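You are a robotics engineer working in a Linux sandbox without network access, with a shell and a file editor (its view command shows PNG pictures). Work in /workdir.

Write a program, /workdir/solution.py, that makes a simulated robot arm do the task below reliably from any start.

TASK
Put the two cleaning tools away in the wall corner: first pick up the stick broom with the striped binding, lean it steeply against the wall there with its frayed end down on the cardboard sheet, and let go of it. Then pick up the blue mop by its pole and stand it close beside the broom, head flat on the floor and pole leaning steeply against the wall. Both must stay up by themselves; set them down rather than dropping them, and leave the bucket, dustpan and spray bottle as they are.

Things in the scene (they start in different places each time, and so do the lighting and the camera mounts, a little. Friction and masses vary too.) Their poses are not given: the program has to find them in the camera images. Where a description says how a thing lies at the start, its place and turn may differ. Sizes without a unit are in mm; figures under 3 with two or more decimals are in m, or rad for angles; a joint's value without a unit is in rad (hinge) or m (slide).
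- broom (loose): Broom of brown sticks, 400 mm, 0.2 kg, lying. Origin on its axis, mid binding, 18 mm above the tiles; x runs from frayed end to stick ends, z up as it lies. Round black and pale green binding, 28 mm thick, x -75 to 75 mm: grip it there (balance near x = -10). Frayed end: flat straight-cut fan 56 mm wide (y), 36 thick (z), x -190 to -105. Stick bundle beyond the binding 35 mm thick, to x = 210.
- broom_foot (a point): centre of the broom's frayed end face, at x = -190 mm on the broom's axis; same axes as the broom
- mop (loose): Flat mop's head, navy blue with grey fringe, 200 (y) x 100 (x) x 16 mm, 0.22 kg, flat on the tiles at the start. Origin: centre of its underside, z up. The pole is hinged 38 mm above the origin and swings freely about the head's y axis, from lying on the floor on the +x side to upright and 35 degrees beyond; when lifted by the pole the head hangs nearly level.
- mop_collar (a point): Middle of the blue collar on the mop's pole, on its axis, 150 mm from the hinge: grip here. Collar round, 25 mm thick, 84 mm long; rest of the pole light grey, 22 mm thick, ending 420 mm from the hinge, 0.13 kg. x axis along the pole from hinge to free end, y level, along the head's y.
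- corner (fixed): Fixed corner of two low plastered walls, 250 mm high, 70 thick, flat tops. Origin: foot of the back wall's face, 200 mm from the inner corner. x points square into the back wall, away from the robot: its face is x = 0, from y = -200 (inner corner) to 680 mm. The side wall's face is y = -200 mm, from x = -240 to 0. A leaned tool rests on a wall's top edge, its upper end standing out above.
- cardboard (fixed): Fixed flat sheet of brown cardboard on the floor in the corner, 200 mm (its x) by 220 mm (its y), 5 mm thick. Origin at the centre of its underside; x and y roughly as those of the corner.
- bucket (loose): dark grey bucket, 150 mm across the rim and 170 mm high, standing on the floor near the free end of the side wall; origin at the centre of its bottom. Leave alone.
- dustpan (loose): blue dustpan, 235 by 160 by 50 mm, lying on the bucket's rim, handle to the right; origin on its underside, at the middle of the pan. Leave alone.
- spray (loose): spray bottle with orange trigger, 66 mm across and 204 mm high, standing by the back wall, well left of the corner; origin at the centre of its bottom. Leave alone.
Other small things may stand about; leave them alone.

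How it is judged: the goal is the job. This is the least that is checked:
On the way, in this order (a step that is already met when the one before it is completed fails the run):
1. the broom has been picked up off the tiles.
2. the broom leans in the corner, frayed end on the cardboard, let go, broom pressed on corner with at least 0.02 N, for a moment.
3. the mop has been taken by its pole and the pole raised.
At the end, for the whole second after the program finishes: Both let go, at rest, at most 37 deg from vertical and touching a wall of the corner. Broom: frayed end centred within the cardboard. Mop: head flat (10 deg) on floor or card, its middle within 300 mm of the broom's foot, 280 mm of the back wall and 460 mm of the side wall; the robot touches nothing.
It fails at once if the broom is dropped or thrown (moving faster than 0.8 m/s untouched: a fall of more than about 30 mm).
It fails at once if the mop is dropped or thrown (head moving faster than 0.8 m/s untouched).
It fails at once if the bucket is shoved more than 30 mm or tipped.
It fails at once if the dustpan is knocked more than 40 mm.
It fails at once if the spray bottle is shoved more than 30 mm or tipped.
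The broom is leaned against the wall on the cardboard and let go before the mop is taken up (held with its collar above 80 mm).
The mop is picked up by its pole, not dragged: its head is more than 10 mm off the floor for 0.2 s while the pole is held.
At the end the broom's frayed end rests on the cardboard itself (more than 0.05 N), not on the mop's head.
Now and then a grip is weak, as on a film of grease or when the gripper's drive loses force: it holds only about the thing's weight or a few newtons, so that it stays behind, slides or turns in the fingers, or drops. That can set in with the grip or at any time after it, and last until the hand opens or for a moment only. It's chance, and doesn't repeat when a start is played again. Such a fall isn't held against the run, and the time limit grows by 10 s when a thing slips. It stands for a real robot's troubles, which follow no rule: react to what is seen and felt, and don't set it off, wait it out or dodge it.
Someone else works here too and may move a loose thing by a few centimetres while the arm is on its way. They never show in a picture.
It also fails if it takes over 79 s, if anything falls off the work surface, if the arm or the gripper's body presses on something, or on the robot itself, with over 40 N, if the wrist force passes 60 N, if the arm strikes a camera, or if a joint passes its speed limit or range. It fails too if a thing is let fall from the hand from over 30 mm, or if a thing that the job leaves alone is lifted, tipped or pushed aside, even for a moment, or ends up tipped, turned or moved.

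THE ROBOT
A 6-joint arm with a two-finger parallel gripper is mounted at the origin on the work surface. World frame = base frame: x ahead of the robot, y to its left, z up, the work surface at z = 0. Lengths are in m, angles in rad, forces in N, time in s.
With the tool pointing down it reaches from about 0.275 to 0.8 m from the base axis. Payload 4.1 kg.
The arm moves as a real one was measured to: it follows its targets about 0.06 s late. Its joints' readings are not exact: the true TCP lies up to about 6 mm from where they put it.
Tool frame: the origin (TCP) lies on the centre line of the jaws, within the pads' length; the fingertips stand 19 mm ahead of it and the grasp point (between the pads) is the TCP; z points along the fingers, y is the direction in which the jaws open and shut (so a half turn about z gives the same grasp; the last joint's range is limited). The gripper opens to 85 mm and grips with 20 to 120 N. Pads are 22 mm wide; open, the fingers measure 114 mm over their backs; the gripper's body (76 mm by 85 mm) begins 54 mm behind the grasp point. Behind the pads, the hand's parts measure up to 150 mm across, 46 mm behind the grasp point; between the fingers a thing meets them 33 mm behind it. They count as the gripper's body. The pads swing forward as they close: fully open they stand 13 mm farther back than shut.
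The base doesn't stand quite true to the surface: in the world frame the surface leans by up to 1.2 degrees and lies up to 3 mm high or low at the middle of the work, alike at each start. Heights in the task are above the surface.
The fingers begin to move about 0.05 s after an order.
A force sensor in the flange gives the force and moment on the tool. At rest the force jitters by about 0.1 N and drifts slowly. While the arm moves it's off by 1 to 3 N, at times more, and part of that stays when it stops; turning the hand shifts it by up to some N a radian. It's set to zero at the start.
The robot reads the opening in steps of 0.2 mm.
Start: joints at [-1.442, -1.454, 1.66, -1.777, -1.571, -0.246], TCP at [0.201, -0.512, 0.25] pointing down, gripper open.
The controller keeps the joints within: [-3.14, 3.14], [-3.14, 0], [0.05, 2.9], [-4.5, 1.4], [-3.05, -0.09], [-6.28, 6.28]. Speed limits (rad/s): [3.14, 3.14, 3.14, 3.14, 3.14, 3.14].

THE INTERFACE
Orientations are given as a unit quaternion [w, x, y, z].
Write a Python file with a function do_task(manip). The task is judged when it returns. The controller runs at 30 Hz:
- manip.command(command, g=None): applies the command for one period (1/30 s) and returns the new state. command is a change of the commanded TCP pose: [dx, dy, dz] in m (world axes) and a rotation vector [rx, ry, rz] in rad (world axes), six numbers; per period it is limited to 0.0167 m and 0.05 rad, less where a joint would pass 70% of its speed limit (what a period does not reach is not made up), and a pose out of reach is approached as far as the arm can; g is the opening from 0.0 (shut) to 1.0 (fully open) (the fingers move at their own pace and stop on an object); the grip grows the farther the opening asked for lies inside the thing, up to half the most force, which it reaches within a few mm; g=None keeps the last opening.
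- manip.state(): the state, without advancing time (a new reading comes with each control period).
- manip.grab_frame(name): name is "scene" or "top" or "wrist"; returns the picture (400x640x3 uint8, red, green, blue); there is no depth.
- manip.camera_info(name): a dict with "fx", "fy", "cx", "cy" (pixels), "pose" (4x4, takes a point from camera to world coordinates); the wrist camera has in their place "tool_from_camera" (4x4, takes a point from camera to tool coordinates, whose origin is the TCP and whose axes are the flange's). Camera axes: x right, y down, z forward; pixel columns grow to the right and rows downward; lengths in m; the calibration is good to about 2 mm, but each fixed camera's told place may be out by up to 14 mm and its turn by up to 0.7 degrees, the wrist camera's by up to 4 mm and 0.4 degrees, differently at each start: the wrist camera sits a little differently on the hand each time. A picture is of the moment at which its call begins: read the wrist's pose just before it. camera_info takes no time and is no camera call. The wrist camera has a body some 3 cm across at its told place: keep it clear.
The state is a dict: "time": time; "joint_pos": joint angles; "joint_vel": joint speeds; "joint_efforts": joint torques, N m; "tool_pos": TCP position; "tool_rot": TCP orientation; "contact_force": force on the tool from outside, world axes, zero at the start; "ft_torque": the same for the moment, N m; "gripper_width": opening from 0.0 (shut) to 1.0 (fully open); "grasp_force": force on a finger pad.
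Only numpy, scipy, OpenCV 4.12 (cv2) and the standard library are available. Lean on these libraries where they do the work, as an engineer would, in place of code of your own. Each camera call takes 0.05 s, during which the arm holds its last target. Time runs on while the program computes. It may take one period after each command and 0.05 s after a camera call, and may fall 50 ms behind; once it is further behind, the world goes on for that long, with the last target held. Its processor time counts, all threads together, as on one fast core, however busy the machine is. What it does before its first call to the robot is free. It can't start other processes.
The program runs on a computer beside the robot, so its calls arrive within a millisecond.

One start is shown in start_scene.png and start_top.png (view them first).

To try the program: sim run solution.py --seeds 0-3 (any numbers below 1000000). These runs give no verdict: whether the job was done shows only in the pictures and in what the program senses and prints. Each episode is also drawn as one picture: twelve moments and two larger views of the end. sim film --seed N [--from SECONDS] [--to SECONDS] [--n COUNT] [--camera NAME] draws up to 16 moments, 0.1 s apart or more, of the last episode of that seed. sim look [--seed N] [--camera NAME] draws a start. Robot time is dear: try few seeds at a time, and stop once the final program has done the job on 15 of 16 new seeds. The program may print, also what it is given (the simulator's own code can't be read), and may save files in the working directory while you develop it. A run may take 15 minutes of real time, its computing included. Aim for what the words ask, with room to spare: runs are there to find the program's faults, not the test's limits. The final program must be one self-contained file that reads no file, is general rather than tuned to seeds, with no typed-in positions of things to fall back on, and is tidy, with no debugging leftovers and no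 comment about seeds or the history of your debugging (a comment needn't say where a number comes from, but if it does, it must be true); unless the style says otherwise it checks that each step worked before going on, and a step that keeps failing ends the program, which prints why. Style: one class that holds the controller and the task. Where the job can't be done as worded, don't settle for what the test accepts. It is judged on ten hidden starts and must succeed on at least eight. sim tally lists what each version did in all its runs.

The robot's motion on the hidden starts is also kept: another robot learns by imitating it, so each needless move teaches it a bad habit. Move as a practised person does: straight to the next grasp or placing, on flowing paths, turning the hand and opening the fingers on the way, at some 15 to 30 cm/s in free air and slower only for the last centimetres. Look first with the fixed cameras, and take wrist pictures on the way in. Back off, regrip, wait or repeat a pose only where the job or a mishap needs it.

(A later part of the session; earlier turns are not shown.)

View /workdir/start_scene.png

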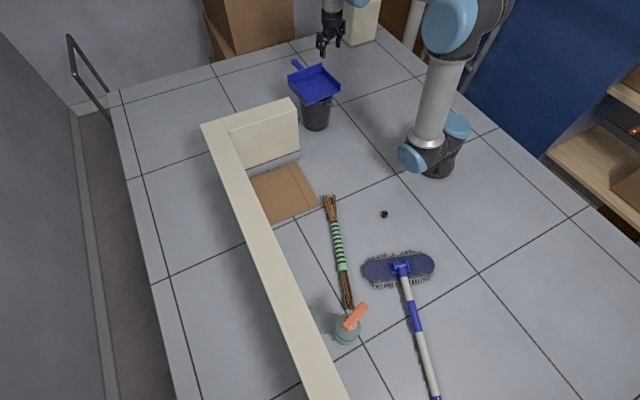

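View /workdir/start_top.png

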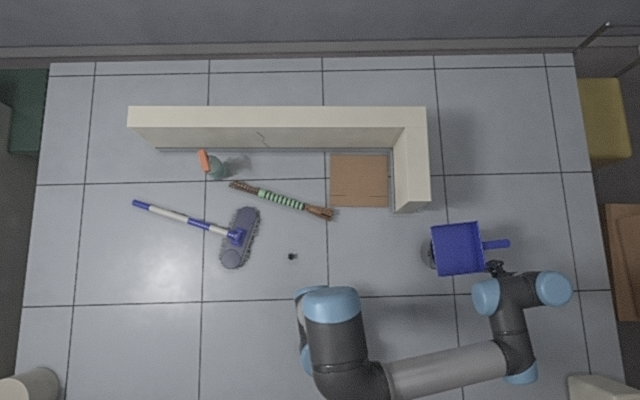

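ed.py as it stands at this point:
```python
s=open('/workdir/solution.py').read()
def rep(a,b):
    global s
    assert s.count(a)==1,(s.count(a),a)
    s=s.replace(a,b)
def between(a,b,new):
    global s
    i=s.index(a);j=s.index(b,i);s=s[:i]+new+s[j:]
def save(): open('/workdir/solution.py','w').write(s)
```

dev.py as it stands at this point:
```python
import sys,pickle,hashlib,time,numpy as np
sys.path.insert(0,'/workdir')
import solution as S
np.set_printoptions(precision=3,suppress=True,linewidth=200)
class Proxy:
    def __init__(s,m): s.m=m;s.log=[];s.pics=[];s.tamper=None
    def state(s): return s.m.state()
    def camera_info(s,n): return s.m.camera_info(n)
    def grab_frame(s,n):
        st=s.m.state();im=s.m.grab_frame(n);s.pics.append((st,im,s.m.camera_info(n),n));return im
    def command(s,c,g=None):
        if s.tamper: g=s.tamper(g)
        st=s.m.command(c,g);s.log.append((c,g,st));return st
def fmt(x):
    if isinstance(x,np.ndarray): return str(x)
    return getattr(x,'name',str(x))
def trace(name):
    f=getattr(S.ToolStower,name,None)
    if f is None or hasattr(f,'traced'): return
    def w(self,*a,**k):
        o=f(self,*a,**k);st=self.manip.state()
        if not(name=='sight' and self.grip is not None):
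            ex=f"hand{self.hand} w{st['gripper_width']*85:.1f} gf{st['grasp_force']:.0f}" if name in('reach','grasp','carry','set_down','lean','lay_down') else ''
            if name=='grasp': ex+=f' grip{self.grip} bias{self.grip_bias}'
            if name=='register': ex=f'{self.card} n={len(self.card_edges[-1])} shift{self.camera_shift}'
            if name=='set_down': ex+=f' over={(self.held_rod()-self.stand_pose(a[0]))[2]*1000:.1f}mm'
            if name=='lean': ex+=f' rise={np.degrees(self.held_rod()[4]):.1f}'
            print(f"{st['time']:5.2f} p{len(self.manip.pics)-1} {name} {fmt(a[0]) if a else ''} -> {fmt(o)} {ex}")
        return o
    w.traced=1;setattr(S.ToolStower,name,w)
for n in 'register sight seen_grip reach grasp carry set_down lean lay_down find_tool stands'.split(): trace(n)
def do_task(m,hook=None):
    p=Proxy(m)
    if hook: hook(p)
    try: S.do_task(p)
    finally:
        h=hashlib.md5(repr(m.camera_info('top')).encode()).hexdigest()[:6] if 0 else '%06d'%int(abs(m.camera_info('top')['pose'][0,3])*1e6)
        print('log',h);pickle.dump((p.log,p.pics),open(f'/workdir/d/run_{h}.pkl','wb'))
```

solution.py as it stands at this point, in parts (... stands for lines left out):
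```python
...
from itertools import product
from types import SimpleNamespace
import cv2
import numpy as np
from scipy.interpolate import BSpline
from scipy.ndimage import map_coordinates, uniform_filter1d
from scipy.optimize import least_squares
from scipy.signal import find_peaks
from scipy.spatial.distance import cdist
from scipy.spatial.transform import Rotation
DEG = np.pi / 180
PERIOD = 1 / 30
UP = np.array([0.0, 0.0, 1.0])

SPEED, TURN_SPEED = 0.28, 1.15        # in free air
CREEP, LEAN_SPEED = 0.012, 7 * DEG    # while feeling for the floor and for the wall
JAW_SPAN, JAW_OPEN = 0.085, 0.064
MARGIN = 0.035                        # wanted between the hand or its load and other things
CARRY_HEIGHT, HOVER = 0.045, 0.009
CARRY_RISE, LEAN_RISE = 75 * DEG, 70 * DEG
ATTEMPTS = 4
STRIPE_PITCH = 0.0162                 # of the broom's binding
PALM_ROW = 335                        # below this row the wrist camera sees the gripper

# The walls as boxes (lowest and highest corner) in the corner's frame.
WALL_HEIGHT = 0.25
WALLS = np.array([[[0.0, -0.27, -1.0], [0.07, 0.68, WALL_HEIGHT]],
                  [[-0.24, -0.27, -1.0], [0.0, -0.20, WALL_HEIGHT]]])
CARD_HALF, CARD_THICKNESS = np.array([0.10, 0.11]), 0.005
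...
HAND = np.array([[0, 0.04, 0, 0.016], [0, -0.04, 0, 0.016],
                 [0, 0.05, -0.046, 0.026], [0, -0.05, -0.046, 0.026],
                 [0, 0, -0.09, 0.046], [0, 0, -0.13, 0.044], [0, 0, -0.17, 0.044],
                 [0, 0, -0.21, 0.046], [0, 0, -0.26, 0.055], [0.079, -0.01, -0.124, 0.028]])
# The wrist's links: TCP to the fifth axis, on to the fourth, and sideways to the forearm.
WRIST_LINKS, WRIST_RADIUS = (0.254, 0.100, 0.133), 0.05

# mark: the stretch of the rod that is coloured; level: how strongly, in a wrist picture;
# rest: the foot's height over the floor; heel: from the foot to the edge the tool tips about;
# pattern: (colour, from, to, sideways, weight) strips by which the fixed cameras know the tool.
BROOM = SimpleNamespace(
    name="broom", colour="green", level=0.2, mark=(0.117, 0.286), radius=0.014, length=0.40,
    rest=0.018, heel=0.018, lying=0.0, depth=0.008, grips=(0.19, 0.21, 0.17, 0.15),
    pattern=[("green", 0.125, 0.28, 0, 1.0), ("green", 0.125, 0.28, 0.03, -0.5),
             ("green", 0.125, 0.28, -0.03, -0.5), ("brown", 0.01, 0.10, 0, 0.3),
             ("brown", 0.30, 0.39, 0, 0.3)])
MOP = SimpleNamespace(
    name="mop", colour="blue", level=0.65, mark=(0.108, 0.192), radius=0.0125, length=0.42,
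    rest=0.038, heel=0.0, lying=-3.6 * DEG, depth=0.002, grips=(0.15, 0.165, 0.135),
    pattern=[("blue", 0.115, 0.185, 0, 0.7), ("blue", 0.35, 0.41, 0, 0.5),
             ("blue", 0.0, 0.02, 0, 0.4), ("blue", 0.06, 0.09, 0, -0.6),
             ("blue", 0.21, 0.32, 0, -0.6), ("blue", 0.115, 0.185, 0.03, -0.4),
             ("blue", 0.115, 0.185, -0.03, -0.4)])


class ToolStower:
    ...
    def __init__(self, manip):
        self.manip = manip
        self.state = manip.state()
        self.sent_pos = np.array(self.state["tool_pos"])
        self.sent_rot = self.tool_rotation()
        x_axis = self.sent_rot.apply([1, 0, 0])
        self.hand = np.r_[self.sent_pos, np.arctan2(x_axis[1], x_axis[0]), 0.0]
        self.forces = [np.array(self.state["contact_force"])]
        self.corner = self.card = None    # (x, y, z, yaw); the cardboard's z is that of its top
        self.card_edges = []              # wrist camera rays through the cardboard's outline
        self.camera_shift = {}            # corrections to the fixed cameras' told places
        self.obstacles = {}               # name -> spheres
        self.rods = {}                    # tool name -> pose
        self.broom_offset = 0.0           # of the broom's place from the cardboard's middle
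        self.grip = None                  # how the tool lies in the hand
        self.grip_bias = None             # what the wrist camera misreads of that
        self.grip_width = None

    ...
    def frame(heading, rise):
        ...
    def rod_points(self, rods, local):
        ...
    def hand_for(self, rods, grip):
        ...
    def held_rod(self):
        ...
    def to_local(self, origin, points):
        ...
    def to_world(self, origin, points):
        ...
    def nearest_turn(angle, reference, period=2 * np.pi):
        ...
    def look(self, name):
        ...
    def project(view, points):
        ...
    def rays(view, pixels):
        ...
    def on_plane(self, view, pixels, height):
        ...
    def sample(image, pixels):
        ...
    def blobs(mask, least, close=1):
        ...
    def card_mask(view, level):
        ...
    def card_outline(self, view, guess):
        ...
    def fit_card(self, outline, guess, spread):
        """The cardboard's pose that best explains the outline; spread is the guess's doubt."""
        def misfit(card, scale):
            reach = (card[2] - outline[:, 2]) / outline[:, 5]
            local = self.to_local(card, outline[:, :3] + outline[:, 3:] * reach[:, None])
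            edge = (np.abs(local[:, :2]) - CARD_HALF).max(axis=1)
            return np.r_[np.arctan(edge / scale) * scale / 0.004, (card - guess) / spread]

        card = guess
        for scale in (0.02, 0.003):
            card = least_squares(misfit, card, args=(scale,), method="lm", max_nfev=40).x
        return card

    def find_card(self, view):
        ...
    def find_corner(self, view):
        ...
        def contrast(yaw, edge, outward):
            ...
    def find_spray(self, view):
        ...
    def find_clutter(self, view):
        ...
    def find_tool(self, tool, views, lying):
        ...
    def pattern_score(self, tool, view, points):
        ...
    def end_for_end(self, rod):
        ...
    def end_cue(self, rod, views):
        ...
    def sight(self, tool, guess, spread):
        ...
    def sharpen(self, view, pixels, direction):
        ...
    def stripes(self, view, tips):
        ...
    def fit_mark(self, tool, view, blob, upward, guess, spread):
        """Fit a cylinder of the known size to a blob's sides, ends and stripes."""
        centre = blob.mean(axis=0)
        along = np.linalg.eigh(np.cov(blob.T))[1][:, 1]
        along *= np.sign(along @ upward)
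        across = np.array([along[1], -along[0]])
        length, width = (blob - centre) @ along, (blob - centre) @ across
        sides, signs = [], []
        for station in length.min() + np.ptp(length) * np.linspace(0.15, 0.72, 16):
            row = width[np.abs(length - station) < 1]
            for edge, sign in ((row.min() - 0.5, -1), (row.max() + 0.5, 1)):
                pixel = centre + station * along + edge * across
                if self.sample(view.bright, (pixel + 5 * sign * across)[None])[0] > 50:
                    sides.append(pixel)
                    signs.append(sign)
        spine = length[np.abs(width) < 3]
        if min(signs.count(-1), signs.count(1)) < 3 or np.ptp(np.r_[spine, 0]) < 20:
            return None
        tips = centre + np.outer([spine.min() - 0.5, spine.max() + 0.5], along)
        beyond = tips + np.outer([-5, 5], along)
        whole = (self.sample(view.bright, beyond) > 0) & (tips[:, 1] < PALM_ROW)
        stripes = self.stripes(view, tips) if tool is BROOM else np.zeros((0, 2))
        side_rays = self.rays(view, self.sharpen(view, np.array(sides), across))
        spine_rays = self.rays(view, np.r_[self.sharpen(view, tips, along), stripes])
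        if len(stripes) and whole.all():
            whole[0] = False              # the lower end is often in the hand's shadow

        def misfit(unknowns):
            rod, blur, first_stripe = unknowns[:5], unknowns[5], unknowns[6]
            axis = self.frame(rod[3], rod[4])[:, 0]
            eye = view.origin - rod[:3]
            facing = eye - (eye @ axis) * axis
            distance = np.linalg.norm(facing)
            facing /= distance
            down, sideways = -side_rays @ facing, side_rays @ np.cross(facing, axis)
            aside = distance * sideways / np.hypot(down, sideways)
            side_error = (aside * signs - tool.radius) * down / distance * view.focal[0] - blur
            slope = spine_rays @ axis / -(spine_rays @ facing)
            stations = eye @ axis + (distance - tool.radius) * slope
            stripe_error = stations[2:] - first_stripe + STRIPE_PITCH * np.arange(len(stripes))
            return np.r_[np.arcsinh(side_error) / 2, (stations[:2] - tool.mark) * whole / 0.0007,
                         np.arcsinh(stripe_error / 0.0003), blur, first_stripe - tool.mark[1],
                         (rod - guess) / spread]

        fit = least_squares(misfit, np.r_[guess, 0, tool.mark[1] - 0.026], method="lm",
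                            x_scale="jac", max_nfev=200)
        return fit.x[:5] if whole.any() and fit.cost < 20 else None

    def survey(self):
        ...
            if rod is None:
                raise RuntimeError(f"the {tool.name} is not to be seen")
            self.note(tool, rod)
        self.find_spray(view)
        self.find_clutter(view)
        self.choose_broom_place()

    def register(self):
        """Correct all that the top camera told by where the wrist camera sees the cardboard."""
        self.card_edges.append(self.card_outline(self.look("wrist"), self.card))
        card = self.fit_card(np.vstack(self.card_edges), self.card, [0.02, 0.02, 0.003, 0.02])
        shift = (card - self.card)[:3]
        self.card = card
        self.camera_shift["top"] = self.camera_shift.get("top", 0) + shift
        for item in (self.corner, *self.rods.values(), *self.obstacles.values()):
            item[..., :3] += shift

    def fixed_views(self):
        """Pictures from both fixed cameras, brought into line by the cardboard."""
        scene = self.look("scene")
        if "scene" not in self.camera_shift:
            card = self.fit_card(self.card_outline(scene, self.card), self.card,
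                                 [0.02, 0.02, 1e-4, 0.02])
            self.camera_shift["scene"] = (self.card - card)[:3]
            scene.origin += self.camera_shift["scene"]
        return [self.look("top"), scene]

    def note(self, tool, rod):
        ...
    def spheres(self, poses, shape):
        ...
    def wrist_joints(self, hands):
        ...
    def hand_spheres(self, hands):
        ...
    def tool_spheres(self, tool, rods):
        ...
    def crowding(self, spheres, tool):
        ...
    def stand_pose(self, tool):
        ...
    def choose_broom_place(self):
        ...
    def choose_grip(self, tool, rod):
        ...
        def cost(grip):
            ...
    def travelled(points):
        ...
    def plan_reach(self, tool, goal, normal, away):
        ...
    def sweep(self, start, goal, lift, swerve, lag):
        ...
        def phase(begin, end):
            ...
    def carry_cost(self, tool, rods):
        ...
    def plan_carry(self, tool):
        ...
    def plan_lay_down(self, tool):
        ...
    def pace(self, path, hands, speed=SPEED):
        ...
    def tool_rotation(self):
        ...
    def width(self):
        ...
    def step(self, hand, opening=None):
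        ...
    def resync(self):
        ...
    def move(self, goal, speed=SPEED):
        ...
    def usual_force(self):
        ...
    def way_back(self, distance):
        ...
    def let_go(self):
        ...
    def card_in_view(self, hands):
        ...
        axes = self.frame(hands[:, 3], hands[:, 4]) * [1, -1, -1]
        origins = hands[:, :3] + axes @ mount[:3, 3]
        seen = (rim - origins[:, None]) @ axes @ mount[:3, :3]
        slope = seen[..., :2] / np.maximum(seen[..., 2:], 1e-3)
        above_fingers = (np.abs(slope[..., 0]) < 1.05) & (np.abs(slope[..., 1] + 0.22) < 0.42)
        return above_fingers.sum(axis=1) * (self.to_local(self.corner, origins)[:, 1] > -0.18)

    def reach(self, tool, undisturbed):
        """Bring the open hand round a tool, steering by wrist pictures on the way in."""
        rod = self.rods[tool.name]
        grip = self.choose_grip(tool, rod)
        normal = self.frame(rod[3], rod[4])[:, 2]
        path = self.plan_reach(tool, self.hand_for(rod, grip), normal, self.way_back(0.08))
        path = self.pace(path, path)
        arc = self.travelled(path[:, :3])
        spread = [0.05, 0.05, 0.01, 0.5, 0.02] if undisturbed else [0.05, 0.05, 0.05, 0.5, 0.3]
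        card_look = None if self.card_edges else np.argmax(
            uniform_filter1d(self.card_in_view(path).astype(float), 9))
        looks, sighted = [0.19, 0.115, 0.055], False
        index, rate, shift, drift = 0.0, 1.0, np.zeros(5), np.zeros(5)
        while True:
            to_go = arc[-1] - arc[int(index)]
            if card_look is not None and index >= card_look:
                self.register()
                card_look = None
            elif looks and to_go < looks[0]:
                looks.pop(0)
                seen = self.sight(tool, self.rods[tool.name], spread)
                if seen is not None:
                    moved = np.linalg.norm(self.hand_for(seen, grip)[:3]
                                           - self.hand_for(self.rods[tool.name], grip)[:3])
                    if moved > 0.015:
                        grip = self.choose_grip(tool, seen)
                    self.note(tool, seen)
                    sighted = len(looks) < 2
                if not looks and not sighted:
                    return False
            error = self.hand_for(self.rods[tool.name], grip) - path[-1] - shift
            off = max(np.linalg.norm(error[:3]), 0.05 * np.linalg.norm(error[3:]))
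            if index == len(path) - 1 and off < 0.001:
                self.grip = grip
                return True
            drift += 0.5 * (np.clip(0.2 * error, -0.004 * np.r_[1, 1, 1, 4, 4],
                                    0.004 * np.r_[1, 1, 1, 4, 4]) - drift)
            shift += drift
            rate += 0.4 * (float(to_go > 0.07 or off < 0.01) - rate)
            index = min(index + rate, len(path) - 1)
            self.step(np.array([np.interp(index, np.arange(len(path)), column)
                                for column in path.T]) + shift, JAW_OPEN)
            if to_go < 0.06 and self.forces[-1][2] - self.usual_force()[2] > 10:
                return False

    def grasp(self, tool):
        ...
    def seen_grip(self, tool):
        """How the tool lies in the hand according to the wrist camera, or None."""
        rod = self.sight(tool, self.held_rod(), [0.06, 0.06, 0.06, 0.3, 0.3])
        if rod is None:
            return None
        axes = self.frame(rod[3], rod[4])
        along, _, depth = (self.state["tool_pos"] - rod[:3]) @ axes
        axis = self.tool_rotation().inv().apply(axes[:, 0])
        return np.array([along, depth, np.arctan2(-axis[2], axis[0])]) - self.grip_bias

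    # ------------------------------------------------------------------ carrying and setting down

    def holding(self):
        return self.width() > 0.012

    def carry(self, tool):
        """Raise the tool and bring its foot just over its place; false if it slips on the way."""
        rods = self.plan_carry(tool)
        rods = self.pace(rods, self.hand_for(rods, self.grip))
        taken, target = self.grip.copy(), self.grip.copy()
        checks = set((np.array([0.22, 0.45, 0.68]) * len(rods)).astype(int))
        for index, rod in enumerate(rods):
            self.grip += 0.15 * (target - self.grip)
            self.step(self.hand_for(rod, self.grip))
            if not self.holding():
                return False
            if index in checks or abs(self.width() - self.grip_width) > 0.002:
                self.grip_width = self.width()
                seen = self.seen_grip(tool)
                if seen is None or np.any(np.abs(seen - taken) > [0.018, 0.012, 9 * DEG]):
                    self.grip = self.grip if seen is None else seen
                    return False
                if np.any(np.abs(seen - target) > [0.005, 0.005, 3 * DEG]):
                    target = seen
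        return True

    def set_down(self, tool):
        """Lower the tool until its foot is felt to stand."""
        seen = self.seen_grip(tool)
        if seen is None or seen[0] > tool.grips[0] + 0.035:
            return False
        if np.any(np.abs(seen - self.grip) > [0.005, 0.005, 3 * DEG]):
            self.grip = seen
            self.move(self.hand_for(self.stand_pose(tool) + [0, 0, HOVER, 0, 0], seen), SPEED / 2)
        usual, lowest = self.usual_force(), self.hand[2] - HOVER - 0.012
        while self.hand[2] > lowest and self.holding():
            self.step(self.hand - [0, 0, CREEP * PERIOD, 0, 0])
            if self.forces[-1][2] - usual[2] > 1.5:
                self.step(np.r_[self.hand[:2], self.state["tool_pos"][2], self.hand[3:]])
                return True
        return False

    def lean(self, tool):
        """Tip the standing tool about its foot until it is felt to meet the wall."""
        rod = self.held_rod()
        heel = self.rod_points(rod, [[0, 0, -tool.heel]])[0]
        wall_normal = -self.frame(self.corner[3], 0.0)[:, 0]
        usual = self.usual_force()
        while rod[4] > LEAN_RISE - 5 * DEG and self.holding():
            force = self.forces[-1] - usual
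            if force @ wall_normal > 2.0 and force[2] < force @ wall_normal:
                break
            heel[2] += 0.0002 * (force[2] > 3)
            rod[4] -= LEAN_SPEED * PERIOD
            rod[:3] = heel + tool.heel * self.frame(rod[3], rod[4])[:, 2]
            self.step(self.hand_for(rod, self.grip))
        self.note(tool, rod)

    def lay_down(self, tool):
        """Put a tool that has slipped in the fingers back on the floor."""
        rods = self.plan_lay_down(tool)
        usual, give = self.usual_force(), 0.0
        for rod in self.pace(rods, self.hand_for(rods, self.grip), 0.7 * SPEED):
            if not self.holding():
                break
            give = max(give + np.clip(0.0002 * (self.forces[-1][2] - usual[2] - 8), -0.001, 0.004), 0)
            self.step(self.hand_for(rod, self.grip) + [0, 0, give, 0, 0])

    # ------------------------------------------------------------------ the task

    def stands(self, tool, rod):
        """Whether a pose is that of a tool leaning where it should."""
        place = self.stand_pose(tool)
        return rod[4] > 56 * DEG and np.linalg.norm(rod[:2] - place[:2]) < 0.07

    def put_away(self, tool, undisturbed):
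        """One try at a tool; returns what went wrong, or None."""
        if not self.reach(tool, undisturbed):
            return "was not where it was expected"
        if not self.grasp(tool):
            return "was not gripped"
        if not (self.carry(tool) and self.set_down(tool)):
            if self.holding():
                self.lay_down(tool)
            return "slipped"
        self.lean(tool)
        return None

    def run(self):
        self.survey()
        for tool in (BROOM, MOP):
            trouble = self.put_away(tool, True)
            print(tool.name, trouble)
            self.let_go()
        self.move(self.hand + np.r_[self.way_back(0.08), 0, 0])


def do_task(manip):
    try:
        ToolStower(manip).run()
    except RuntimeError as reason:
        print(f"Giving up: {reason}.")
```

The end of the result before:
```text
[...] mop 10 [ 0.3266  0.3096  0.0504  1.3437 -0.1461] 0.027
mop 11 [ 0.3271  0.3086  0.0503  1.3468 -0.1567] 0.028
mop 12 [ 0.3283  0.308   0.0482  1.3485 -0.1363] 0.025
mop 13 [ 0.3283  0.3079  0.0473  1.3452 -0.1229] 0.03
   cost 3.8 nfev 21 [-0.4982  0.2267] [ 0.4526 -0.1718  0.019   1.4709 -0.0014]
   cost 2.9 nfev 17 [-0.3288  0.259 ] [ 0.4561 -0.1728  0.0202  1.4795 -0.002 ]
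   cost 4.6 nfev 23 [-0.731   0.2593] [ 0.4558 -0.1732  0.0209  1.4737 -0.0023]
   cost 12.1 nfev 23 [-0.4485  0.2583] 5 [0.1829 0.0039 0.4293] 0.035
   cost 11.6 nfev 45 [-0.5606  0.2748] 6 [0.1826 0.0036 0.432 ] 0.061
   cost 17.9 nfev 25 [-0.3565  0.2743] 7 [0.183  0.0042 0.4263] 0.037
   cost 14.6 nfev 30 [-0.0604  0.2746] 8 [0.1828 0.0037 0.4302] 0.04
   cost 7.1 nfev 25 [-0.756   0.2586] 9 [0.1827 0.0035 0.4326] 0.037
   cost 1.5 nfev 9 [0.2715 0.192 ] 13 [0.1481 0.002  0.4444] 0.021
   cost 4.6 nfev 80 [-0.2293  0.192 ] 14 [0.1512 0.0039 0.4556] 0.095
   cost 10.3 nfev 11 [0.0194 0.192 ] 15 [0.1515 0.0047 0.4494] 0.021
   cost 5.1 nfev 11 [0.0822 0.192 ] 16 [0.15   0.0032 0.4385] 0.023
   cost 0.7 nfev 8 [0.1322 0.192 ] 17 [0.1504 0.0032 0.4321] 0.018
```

```bash
cd /workdir; python3 - <<'E'
from ed import *
rep("mark=(0.117, 0.286)","mark=(0.113, 0.282)")
rep("np.arcsinh(side_error) / 2,","np.arcsinh(side_error) / 2.5,")
rep('x_scale="jac", max_nfev=200)','x_scale="jac", ftol=1e-3, max_nfev=80)')
rep("fit.cost < 20","fit.cost < 25")
rep('method="lm", max_nfev=40)','method="lm", ftol=1e-4)')
rep("grips=(0.19, 0.21, 0.17, 0.15),","grips=(0.19, 0.205, 0.17, 0.15), top_grip=0.235,")
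rep("grips=(0.15, 0.165, 0.135),","grips=(0.15, 0.135), top_grip=0.18,")
rep("        self.card_edges = []              # wrist camera rays through the cardboard's outline\n","")
between("    def register(","    def fixed_views(",'''    def register(self):
        """Correct all that the top camera told by where the wrist camera sees the cardboard."""
        outline = self.card_outline(self.look("wrist"), self.card)
        if len(outline) < 30:
            return
        card = self.fit_card(outline, self.card, [0.02, 0.02, 0.003, 0.02])
        self.camera_shift["top"] = shift = (card - self.card)[:3]
        self.card = card
        for item in (self.corner, *self.rods.values(), *self.obstacles.values()):
            item[..., :3] += shift

''')
rep('''        card_look = None if self.card_edges else np.argmax(
            uniform_filter1d(self.card_in_view(path).astype(float), 9))
''','''        card_look = np.argmax(uniform_filter1d(self.card_in_view(path) * (arc < arc[-1] - 0.22), 9,
                                               output=float))
''')
rep('''            if card_look is not None and index >= card_look:
                self.register()
                card_look = None
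''','''            if "top" not in self.camera_shift and index >= card_look and not sighted:
                self.register()
                card_look += 8
''')
rep("def reach(self, tool, undisturbed):","def reach(self, tool, first_try):")
rep("if undisturbed else","if first_try else")
rep("normal, self.way_back(0.08))\n","normal,\n                               self.way_back(0.08 if first_try else 0.01))\n")
between("    def carry(","    def lean(",'''    def carry(self, tool):
        """Raise the tool and bring its foot just over its place; false if it slips on the way."""
        rods = self.plan_carry(tool)
        rods = self.pace(rods, self.hand_for(rods, self.grip))
        taken, target = self.grip.copy(), self.grip.copy()
        checks = set((np.array([0.24, 0.48, 0.72]) * len(rods)).astype(int))
        last_look = 0
        for index, rod in enumerate(rods):
            self.grip += 0.15 * (target - self.grip)
            self.step(self.hand_for(rod, self.grip))
            # A slipping tool changes the opening, or lands and takes its weight off the hand.
            relief = np.array(self.forces)[-2:, 2] - self.usual_force()[2]
            if relief[-1] > 8:
                self.step(np.r_[self.state["tool_pos"], self.hand[3:]])
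            felt = abs(self.width() - self.grip_width) > 0.0015 or relief.min() > 2
            if index in checks or relief[-1] > 8 or (felt and index > last_look + 4):
                last_look, self.grip_width = index, self.width()
                seen = self.seen_grip(tool)
                if (seen is None or relief[-1] > 8
                        or np.any(np.abs(seen - taken) > [0.016, 0.012, 9 * DEG])):
                    return False
                if np.any(np.abs(seen - target) > GRIP_PLAY):
                    target = seen
        return True

    def over_its_place(self, tool):
        """Whether the held tool, as the wrist camera sees it, can be stood up from here."""
        seen = self.seen_grip(tool)
        if seen is None:
            return False
        moved = np.any(np.abs(seen - self.grip) > GRIP_PLAY)
        self.grip = seen if moved else self.grip
        hover = self.stand_pose(tool) + [0, 0, HOVER, 0, 0]
        off = self.held_rod() - hover
        if seen[0] > tool.top_grip or np.linalg.norm(off[:2]) > 0.06:
            return False
        if moved or np.linalg.norm(off[:3]) > 0.004:
            self.move(self.hand_for(hover, seen), SPEED / 2)
            self.grip = seen
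        return True

    def set_down(self):
        """Lower the tool until its foot is felt to stand."""
        usual, lowest = self.usual_force(), self.hand[2] - HOVER - 0.015
        while self.hand[2] > lowest and self.holding():
            self.step(self.hand - [0, 0, CREEP * PERIOD, 0, 0])
            if self.forces[-1][2] - usual[2] > 1.5:
                self.step(np.r_[self.hand[:2], self.state["tool_pos"][2], self.hand[3:]])
                return True
        return False

''')
rep("ATTEMPTS = 4\n","GRIP_PLAY = (0.004, 0.004, 2.5 * DEG) # changes of grip too small to act on\nATTEMPTS = 4\n")
rep('''        rod = self.sight(tool, self.held_rod(), [0.06, 0.06, 0.06, 0.3, 0.3])
        if rod is None:
            return None
''','''        if not self.holding():
            return None
        rod = self.sight(tool, self.held_rod(), [0.06, 0.06, 0.06, 0.3, 0.3])
        if rod is None:
            return None
''')
between("    def lay_down(","def do_task",'''    def lay_down(self, tool):
        """Put a tool that has slipped in the fingers back on the floor."""
        seen = self.seen_grip(tool)
        if seen is not None:
            self.grip = seen
        elif self.held_rod()[4] > 30 * DEG:
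            # Its coloured stretch has left the picture, so it has slid down onto its foot.
            foot = self.held_rod()
            slide = (foot[2] - self.corner[2] - tool.rest + tool.heel) / np.sin(foot[4])
            self.grip[0] += max(slide, 0)
        rods = self.plan_lay_down(tool)
        usual, give = self.usual_force(), 0.0
        for rod in self.pace(rods, self.hand_for(rods, self.grip), 0.7 * SPEED):
            if not self.holding():
                break
            excess = self.forces[-1][2] - usual[2] - 10
            give = max(give + np.clip(0.0002 * excess, -0.001, 0.004), 0)
            hand = self.hand_for(rod, self.grip) + [0, 0, give, 0, 0]
            hand[2] = max(hand[2], self.corner[2] + 0.03)
            self.step(hand)

    # ------------------------------------------------------------------ the task

    def stands(self, tool, rod):
        """Whether a pose is that of a tool leaning in its place."""
        off = self.rod_points(rod, [[0.2, 0, 0]]) - self.rod_points(self.stand_pose(tool), [[0.2, 0, 0]])
        return rod[4] > 55 * DEG and np.linalg.norm(off) < 0.07

    def broom_has_fallen(self):
        rod = self.find_tool(BROOM, self.fixed_views(), lying=False)
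        return rod is not None and not self.stands(BROOM, rod)

    def back_off(self, distance):
        self.move(self.hand + np.r_[self.way_back(distance), 0, 0])

    def find_again(self, tool):
        """After a mishap, draw back and find where the tool has come to rest."""
        self.back_off(0.17)
        self.resync()
        rod = self.find_tool(tool, self.fixed_views(), lying=False)
        if rod is None:
            rod = self.sight(tool, self.rods[tool.name], [0.05, 0.05, 0.05, 0.5, 0.3])
        if rod is None:
            # The arm may be hiding it: swing to the other side of the floor and look again.
            bearing = -0.7 if self.rods[tool.name][1] > 0 else 0.7
            aside = np.array([0.4 * np.cos(bearing), 0.4 * np.sin(bearing), 0.4, bearing, 0])
            path = self.plan_reach(tool, aside, 0.01 * UP, 0.1 * UP)
            for hand in self.pace(path, path):
                self.step(hand)
            rod = self.find_tool(tool, self.fixed_views(), lying=False)
        if rod is None:
            raise RuntimeError(f"the {tool.name} cannot be found again")
        self.note(tool, rod)

    def put_away(self, tool, first_try):
        """One try at a tool, ending with the hand open; returns (tool, what is wrong) or None."""
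        if not self.reach(tool, first_try):
            return tool, "is not where it was expected"
        if not self.grasp(tool):
            return tool, "was not gripped"
        if tool is MOP and self.broom_has_fallen():
            return BROOM, "has not stayed up"
        self.carry(tool)
        if not (self.over_its_place(tool) and self.set_down()):
            if self.holding():
                self.lay_down(tool)
            self.note(tool, self.held_rod())
            return tool, "slipped"
        self.lean(tool)
        return None

    def final_check(self):
        """Draw back from the last tool and see that both stand; returns like put_away."""
        self.back_off(0.08)
        if self.broom_has_fallen():
            return BROOM, "has not stayed up"
        mop = self.sight(MOP, self.rods[MOP.name], [0.05, 0.05, 0.01, 0.2, 0.3])
        if mop is None:
            mop = self.find_tool(MOP, self.fixed_views(), lying=False)
        if mop is None or not self.stands(MOP, mop):
            return MOP, "has not stayed up"
        return None

    def run(self):
        self.survey()
        to_do = [BROOM, MOP]
        mishaps = {BROOM.name: 0, MOP.name: 0}
        first_try = True
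        while to_do:
            trouble = self.put_away(to_do[0], first_try)
            self.let_go()
            if trouble is None:
                to_do.pop(0)
                trouble = None if to_do else self.final_check()
            first_try = trouble is None
            if trouble is not None:
                tool, reason = trouble
                mishaps[tool.name] += 1
                if mishaps[tool.name] == ATTEMPTS:
                    self.back_off(0.1)
                    raise RuntimeError(f"the {tool.name} {reason}, and it has failed too often")
                print(f"The {tool.name} {reason}; trying again.")
                to_do = [tool] + [other for other in to_do if other is not tool]
                self.find_again(tool)
        print("The broom and the mop stand against the wall.")


''')
save()
E
sed -i "s/ n={len(self.card_edges\[-1\])}//; s/self.stand_pose(a\[0\]))/self.stand_pose(S.BROOM if self.grip[1]>.005 else S.MOP))/; s/ set_down lean/ over_its_place set_down lean/" dev.py
sim run dev.py --seeds 18-21
```

```text
seed 18: stopped at 33.47 s: the arm or the gripper's body pressed on something with over 40 N (gripper body on corner_c0) (33.47 s, 0.07 s of it while the program computed)
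  peaks (forces smoothed over 0.04 s; joint_speed as a share of its limit): {'wrist_N': 45.78, 'joint_speed': 0.45}; upsets: ['broom was moved 35 mm at 2.9 s']
  printed:
     0.12 p0 find_tool broom -> [ 0.435 -0.109  0.018  1.326 -0.   ] 
     0.12 p0 find_tool mop -> [ 0.355  0.285  0.038  1.047 -0.063] 
     2.67 p1 register  -> None [ 0.514 -0.3    0.007 -0.086] shift{'top': array([ 0.004, -0.01 ,  0.002])}
     3.05 p2 sight broom -> [ 0.459 -0.099  0.019  1.319 -0.001] 
     3.43 p3 sight broom -> [ 0.461 -0.101  0.021  1.333 -0.   ] 
     3.78 p4 sight broom -> [ 0.462 -0.101  0.022  1.333  0.005] 
     4.58 p4 reach broom -> True hand[ 0.497  0.045  0.03   1.333 -0.519] w63.9 gf0
     5.00 p5 seen_grip broom -> [0.181 0.007 0.522] 
     5.00 p5 grasp broom -> True hand[ 0.497  0.045  0.03   1.333 -0.519] w25.8 gf59 grip[0.181 0.008 0.524] bias[ 0.    -0.001 -0.001]
     5.92 p6 seen_grip broom -> [0.181 0.009 0.512] 
     6.80 p7 seen_grip broom -> [0.181 0.008 0.522] 
     7.72 p8 seen_grip broom -> [0.181 0.008 0.52 ] 
     8.68 p8 carry broom -> True hand[ 0.566 -0.251  0.198 -0.114  0.785] w25.8 gf60
     8.73 p9 seen_grip broom -> [0.181 0.008 0.522] 
     8.73 p9 over_its_place broom -> True 
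    10.73 p9 set_down  -> False hand[ 0.566 -0.251  0.174 -0.114  0.785] w25.8 gf60 over=-15.0mm
    10.78 p10 seen_grip broom -> [0.181 0.008 0.519] 
    14.25 p10 lay_down broom -> None hand[ 0.479 -0.139  0.038  1.457 -0.519] w25.8 gf62
    The broom slipped; trying again.
    16.08 p12 find_tool broom -> [ 0.49  -0.296  0.02   1.466 -0.   ] 
    16.13 p13 sight broom -> [ 0.459 -0.286  0.026  1.449 -0.001] 
    16.72 p14 sight broom -> [ 0.459 -0.288  0.026  1.451 -0.015] 
    17.10 p15 sight broom -> [ 0.463 -0.287  0.027  1.462 -0.012] 
    17.90 p15 reach broom -> True hand[ 0.483 -0.098  0.033  1.462 -0.536] w63.9 gf0
    18.32 p16 seen_grip broom -> [0.188 0.007 0.522] 
    18.32 p16 grasp broom -> True hand[ 0.483 -0.098  0.033  1.462 -0.536] w25.8 gf59 grip[0.19  0.008 0.524] bias[-0.002 -0.001 -0.002]
    19.10 p17 seen_grip broom -> [0.191 0.008 0.521] 
    19.88 p18 seen_grip broom -> [0.19  0.008 0.525] 
    20.67 p19 seen_grip broom -> [0.19  0.008 0.532] 
    21.50 p19 carry broom -> True hand[ 0.569 -0.251  0.207 -0.114  0.785] w25.8 gf59
    21.55 p20 seen_grip broom -> [0.191 0.008 0.517] 
    21.55 p20 over_its_place broom -> True 
    22.32 p20 set_down  -> True hand[ 0.569 -0.251  0.198 -0.114  0.785] w25.8 gf59 over=0.5mm
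    22.88 p20 lean broom -> None hand[ 0.582 -0.253  0.196 -0.114  0.716] w25.8 gf60 rise=71.0
    25.90 p21 sight mop -> [ 0.343  0.28   0.045  1.045 -0.062] 
    26.25 p22 sight mop -> [ 0.342  0.281  0.044  1.032 -0.064] 
    26.60 p23 sight mop -> [ 0.343  0.281  0.045  1.033 -0.068] 
    27.40 p23 reach mop -> True hand[ 0.42   0.409  0.036  1.033 -0.505] w63.9 gf0
    27.85 p24 seen_grip mop -> [ 0.147 -0.     0.447] 
    27.85 p24 grasp mop -> True hand[ 0.42   0.409  0.037  1.033 -0.505] w23.0 gf59 grip[0.15  0.002 0.436] bias[-0.003 -0.002  0.011]
    27.95 p26 find_tool broom -> [ 0.552 -0.25   0.02  -1.466 -0.   ] 
    27.95 p26 stands broom -> False 
    The broom has not stayed up; trying again.
    29.82 p28 find_tool broom -> [ 0.551 -0.249  0.02  -1.466 -0.   ] 
seed 19: stopped at 19.67 s: the force at the wrist passed 60 N (19.67 s, 0.07 s of it while the program computed)
  peaks (forces smoothed over 0.04 s; joint_speed as a share of its limit): {'wrist_N': 83.69, 'joint_speed': 0.42}
  printed:
     0.12 p0 find_tool broom -> [ 0.429 -0.126  0.018  1.222 -0.   ] 
     0.12 p0 find_tool mop -> [ 0.367  0.286  0.038  1.71  -0.063] 
     2.73 p1 register  -> None [ 0.57  -0.076  0.006 -0.092] shift{'top': array([-0.013,  0.   ,  0.001])}
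     3.05 p2 sight broom -> [ 0.416 -0.142  0.016  1.253  0.002] 
     3.40 p3 sight broom -> [ 0.411 -0.146  0.017  1.228 -0.002] 
     3.78 p4 sight broom -> [ 0.415 -0.145  0.017  1.238  0.005] 
     4.58 p4 reach broom -> True hand[ 0.477  0.035  0.026  1.238 -0.431] w63.9 gf0
     5.00 p5 seen_grip broom -> [0.189 0.007 0.446] 
     5.00 p5 grasp broom -> True hand[ 0.477  0.035  0.027  1.238 -0.431] w26.0 gf59 grip[0.19  0.008 0.436] bias[-0.001 -0.001  0.01 ]
     5.72 p6 seen_grip broom -> [0.19  0.007 0.433] 
     6.43 p7 seen_grip broom -> [0.191 0.008 0.427] 
     7.15 p8 seen_grip broom -> [0.19  0.008 0.434] 
     7.88 p8 carry broom -> True hand[ 0.622 -0.067  0.205 -0.108  0.873] w26.0 gf59
     7.93 p9 seen_grip broom -> [0.19  0.007 0.432] 
     7.93 p9 over_its_place broom -> True 
     8.60 p9 set_down  -> True hand[ 0.622 -0.067  0.198 -0.108  0.873] w26.0 gf59 over=1.8mm
     9.43 p9 lean broom -> None hand[ 0.642 -0.069  0.195 -0.108  0.771] w26.0 gf61 rise=69.2
    12.35 p10 sight mop -> [ 0.355  0.274  0.037  1.749 -0.064] 
    12.70 p11 sight mop -> [ 0.356  0.273  0.036  1.746 -0.065] 
    13.05 p12 sight mop -> [ 0.357  0.273  0.038  1.748 -0.066] 
    13.85 p12 reach mop -> True hand[ 0.331  0.42   0.03   1.748 -0.502] w63.9 gf0
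    14.30 p13 seen_grip mop -> [ 0.146 -0.001  0.463] 
    14.30 p13 grasp mop -> True hand[ 0.331  0.42   0.031  1.748 -0.502] w23.4 gf59 grip[0.15  0.002 0.436] bias[-0.004 -0.003  0.027]
    14.40 p15 find_tool broom -> [ 0.646 -0.339  0.019  1.676  0.314] 
    14.40 p15 stands broom -> False 
    The broom has not stayed up; trying again.
    16.27 p17 find_tool broom -> [ 0.648 -0.319  0.019  1.676  0.419] 
    19.35 p18 sight broom -> None 
seed 20: stopped at 24.37 s: the arm or the gripper's body pressed on something with over 40 N (gripper body on corner_c0) (24.37 s, 0.05 s of it while the program computed)
  peaks (forces smoothed over 0.04 s; joint_speed as a share of its limit): {'wrist_N': 42.75, 'joint_speed': 0.41}; upsets: ['broom was moved 26 mm at 2.9 s']
  printed:
     0.10 p0 find_tool broom -> [ 0.517 -0.062  0.018  1.71  -0.   ] 
     0.10 p0 find_tool mop -> [ 0.314  0.272  0.038  1.222 -0.063] 
     2.72 p1 register  -> None [ 0.566 -0.294  0.006  0.05 ] shift{'top': array([0.001, 0.02 , 0.001])}
     3.37 p2 sight broom -> [ 0.492 -0.037  0.016  1.704 -0.002] 
     3.72 p3 sight broom -> [ 0.492 -0.036  0.02   1.696  0.002] 
     4.07 p4 sight broom -> [ 0.498 -0.036  0.022  1.718 -0.006] 
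     4.87 p4 reach broom -> True hand[ 0.473  0.132  0.029  1.718 -0.529] w63.9 gf0
     5.28 p5 seen_grip broom -> [0.171 0.008 0.494] 
     5.28 p5 grasp broom -> True hand[ 0.473  0.132  0.029  1.718 -0.529] w26.0 gf59 grip[0.17  0.008 0.524] bias[ 0.001  0.    -0.029]
     6.20 p6 seen_grip broom -> [0.169 0.008 0.551] 
     7.12 p7 seen_grip broom -> [0.169 0.008 0.542] 
     8.03 p8 seen_grip broom -> [0.171 0.008 0.463] 
     9.00 p8 carry broom -> True hand[ 0.616 -0.239  0.187  0.006  0.846] w25.8 gf59
     9.05 p9 seen_grip broom -> [0.169 0.008 0.532] 
     9.62 p9 over_its_place broom -> True 
    10.08 p9 set_down  -> True hand[ 0.615 -0.239  0.181  0.006  0.777] w25.8 gf59 over=4.2mm
    10.62 p9 lean broom -> None hand[ 0.626 -0.239  0.179  0.006  0.712] w25.8 gf60 rise=71.3
    13.80 p10 sight mop -> [ 0.308  0.285  0.045  1.193 -0.062] 
    14.12 p11 sight mop -> [ 0.309  0.287  0.045  1.196 -0.064] 
    14.47 p12 sight mop -> [ 0.311  0.287  0.044  1.2   -0.067] 
    15.30 p12 reach mop -> True hand[ 0.365  0.427  0.036  1.2   -0.504] w63.9 gf0
    15.75 p13 seen_grip mop -> [0.126 0.016 0.883] 
    15.75 p13 grasp mop -> True hand[ 0.365  0.427  0.037  1.2   -0.504] w23.0 gf59 grip[0.126 0.002 0.436] bias[0.    0.014 0.447]
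    15.85 p15 find_tool broom -> [ 0.64  -0.604  0.019  1.745  0.   ] 
    15.85 p15 stands broom -> False 
    The broom has not stayed up; trying again.
    17.72 p17 find_tool broom -> [ 0.64  -0.604  0.019  1.745  0.   ] 
    21.00 p18 sight broom -> None 
    21.35 p19 sight broom -> None 
    21.70 p20 sight broom -> None 
    21.70 p20 reach broom -> False hand[ 0.604 -0.401  0.079  1.745 -0.524] w63.9 gf0
    The broom is not where it was expected; trying again.
    23.33 p22 find_tool broom -> [ 0.645 -0.587  0.019  1.745  0.105] 
    23.92 p23 sight broom -> None 
    24.27 p24 sight broom -> None 
seed 21: stopped at 19.06 s: the force at the wrist passed 60 N (19.06 s, 0.06 s of it while the program computed)
  peaks (forces smoothed over 0.04 s; joint_speed as a share of its limit): {'wrist_N': 67.24, 'joint_speed': 0.39}
  printed:
     0.11 p0 find_tool broom -> [ 0.447 -0.105  0.018  0.942 -0.   ] 
     0.11 p0 find_tool mop -> [ 0.462  0.305  0.038  1.117 -0.063] 
     2.69 p1 register  -> None [ 0.611 -0.164  0.007 -0.124] shift{'top': array([-0.013, -0.004,  0.002])}
     3.01 p2 sight broom -> [ 0.432 -0.12   0.018  0.978  0.002] 
     3.36 p3 sight broom -> [ 0.431 -0.12   0.019  0.967  0.002] 
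     3.71 p4 sight broom -> [ 0.434 -0.121  0.019  0.978  0.009] 
     4.54 p4 reach broom -> True hand[ 0.54   0.036  0.029  0.978 -0.427] w63.9 gf0
     4.96 p5 seen_grip broom -> [0.188 0.007 0.441] 
     4.96 p5 grasp broom -> True hand[ 0.54   0.036  0.029  0.978 -0.427] w26.0 gf59 grip[0.19  0.008 0.436] bias[-0.002 -0.001  0.005]
     5.44 p6 seen_grip broom -> [0.19  0.008 0.436] 
     5.72 p7 seen_grip broom -> [0.19  0.008 0.433] 
     6.41 p8 seen_grip broom -> [0.191 0.009 0.428] 
     7.09 p9 seen_grip broom -> [0.191 0.009 0.419] 
     7.83 p9 carry broom -> True hand[ 0.665 -0.155  0.206 -0.111  0.873] w26.0 gf59
     7.88 p10 seen_grip broom -> [0.191 0.009 0.422] 
     7.88 p10 over_its_place broom -> True 
     8.34 p10 set_down  -> True hand[ 0.665 -0.155  0.201 -0.111  0.873] w26.0 gf59 over=4.2mm
     8.94 p10 lean broom -> None hand[ 0.679 -0.157  0.199 -0.111  0.799] w26.0 gf60 rise=70.8
    11.79 p11 sight mop -> [ 0.444  0.285  0.045  1.15  -0.062] 
    12.14 p12 sight mop -> [ 0.445  0.287  0.045  1.154 -0.064] 
    12.49 p13 sight mop -> [ 0.446  0.286  0.045  1.157 -0.069] 
    13.29 p13 reach mop -> True hand[ 0.507  0.424  0.036  1.157 -0.505] w63.9 gf0
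    13.74 p14 seen_grip mop -> [0.146 0.001 0.455] 
    13.74 p14 grasp mop -> True hand[ 0.507  0.424  0.037  1.157 -0.505] w23.0 gf59 grip[0.15  0.002 0.436] bias[-0.004 -0.001  0.019]
    13.84 p16 find_tool broom -> [ 0.723 -0.46   0.02   1.815  0.209] 
    13.84 p16 stands broom -> False 
    The broom has not stayed up; trying again.
    15.71 p18 find_tool broom -> [ 0.723 -0.46   0.02   1.815  0.209] 
    18.96 p19 sight broom -> None 
seed 18 drawn, picture: /workdir/pics/film_30_18.png
seed 19 drawn, picture: /workdir/pics/film_30_19.png
seed 20 drawn, picture: /workdir/pics/film_30_20.png
seed 21 drawn, picture: /workdir/pics/film_30_21.png
4 run
```

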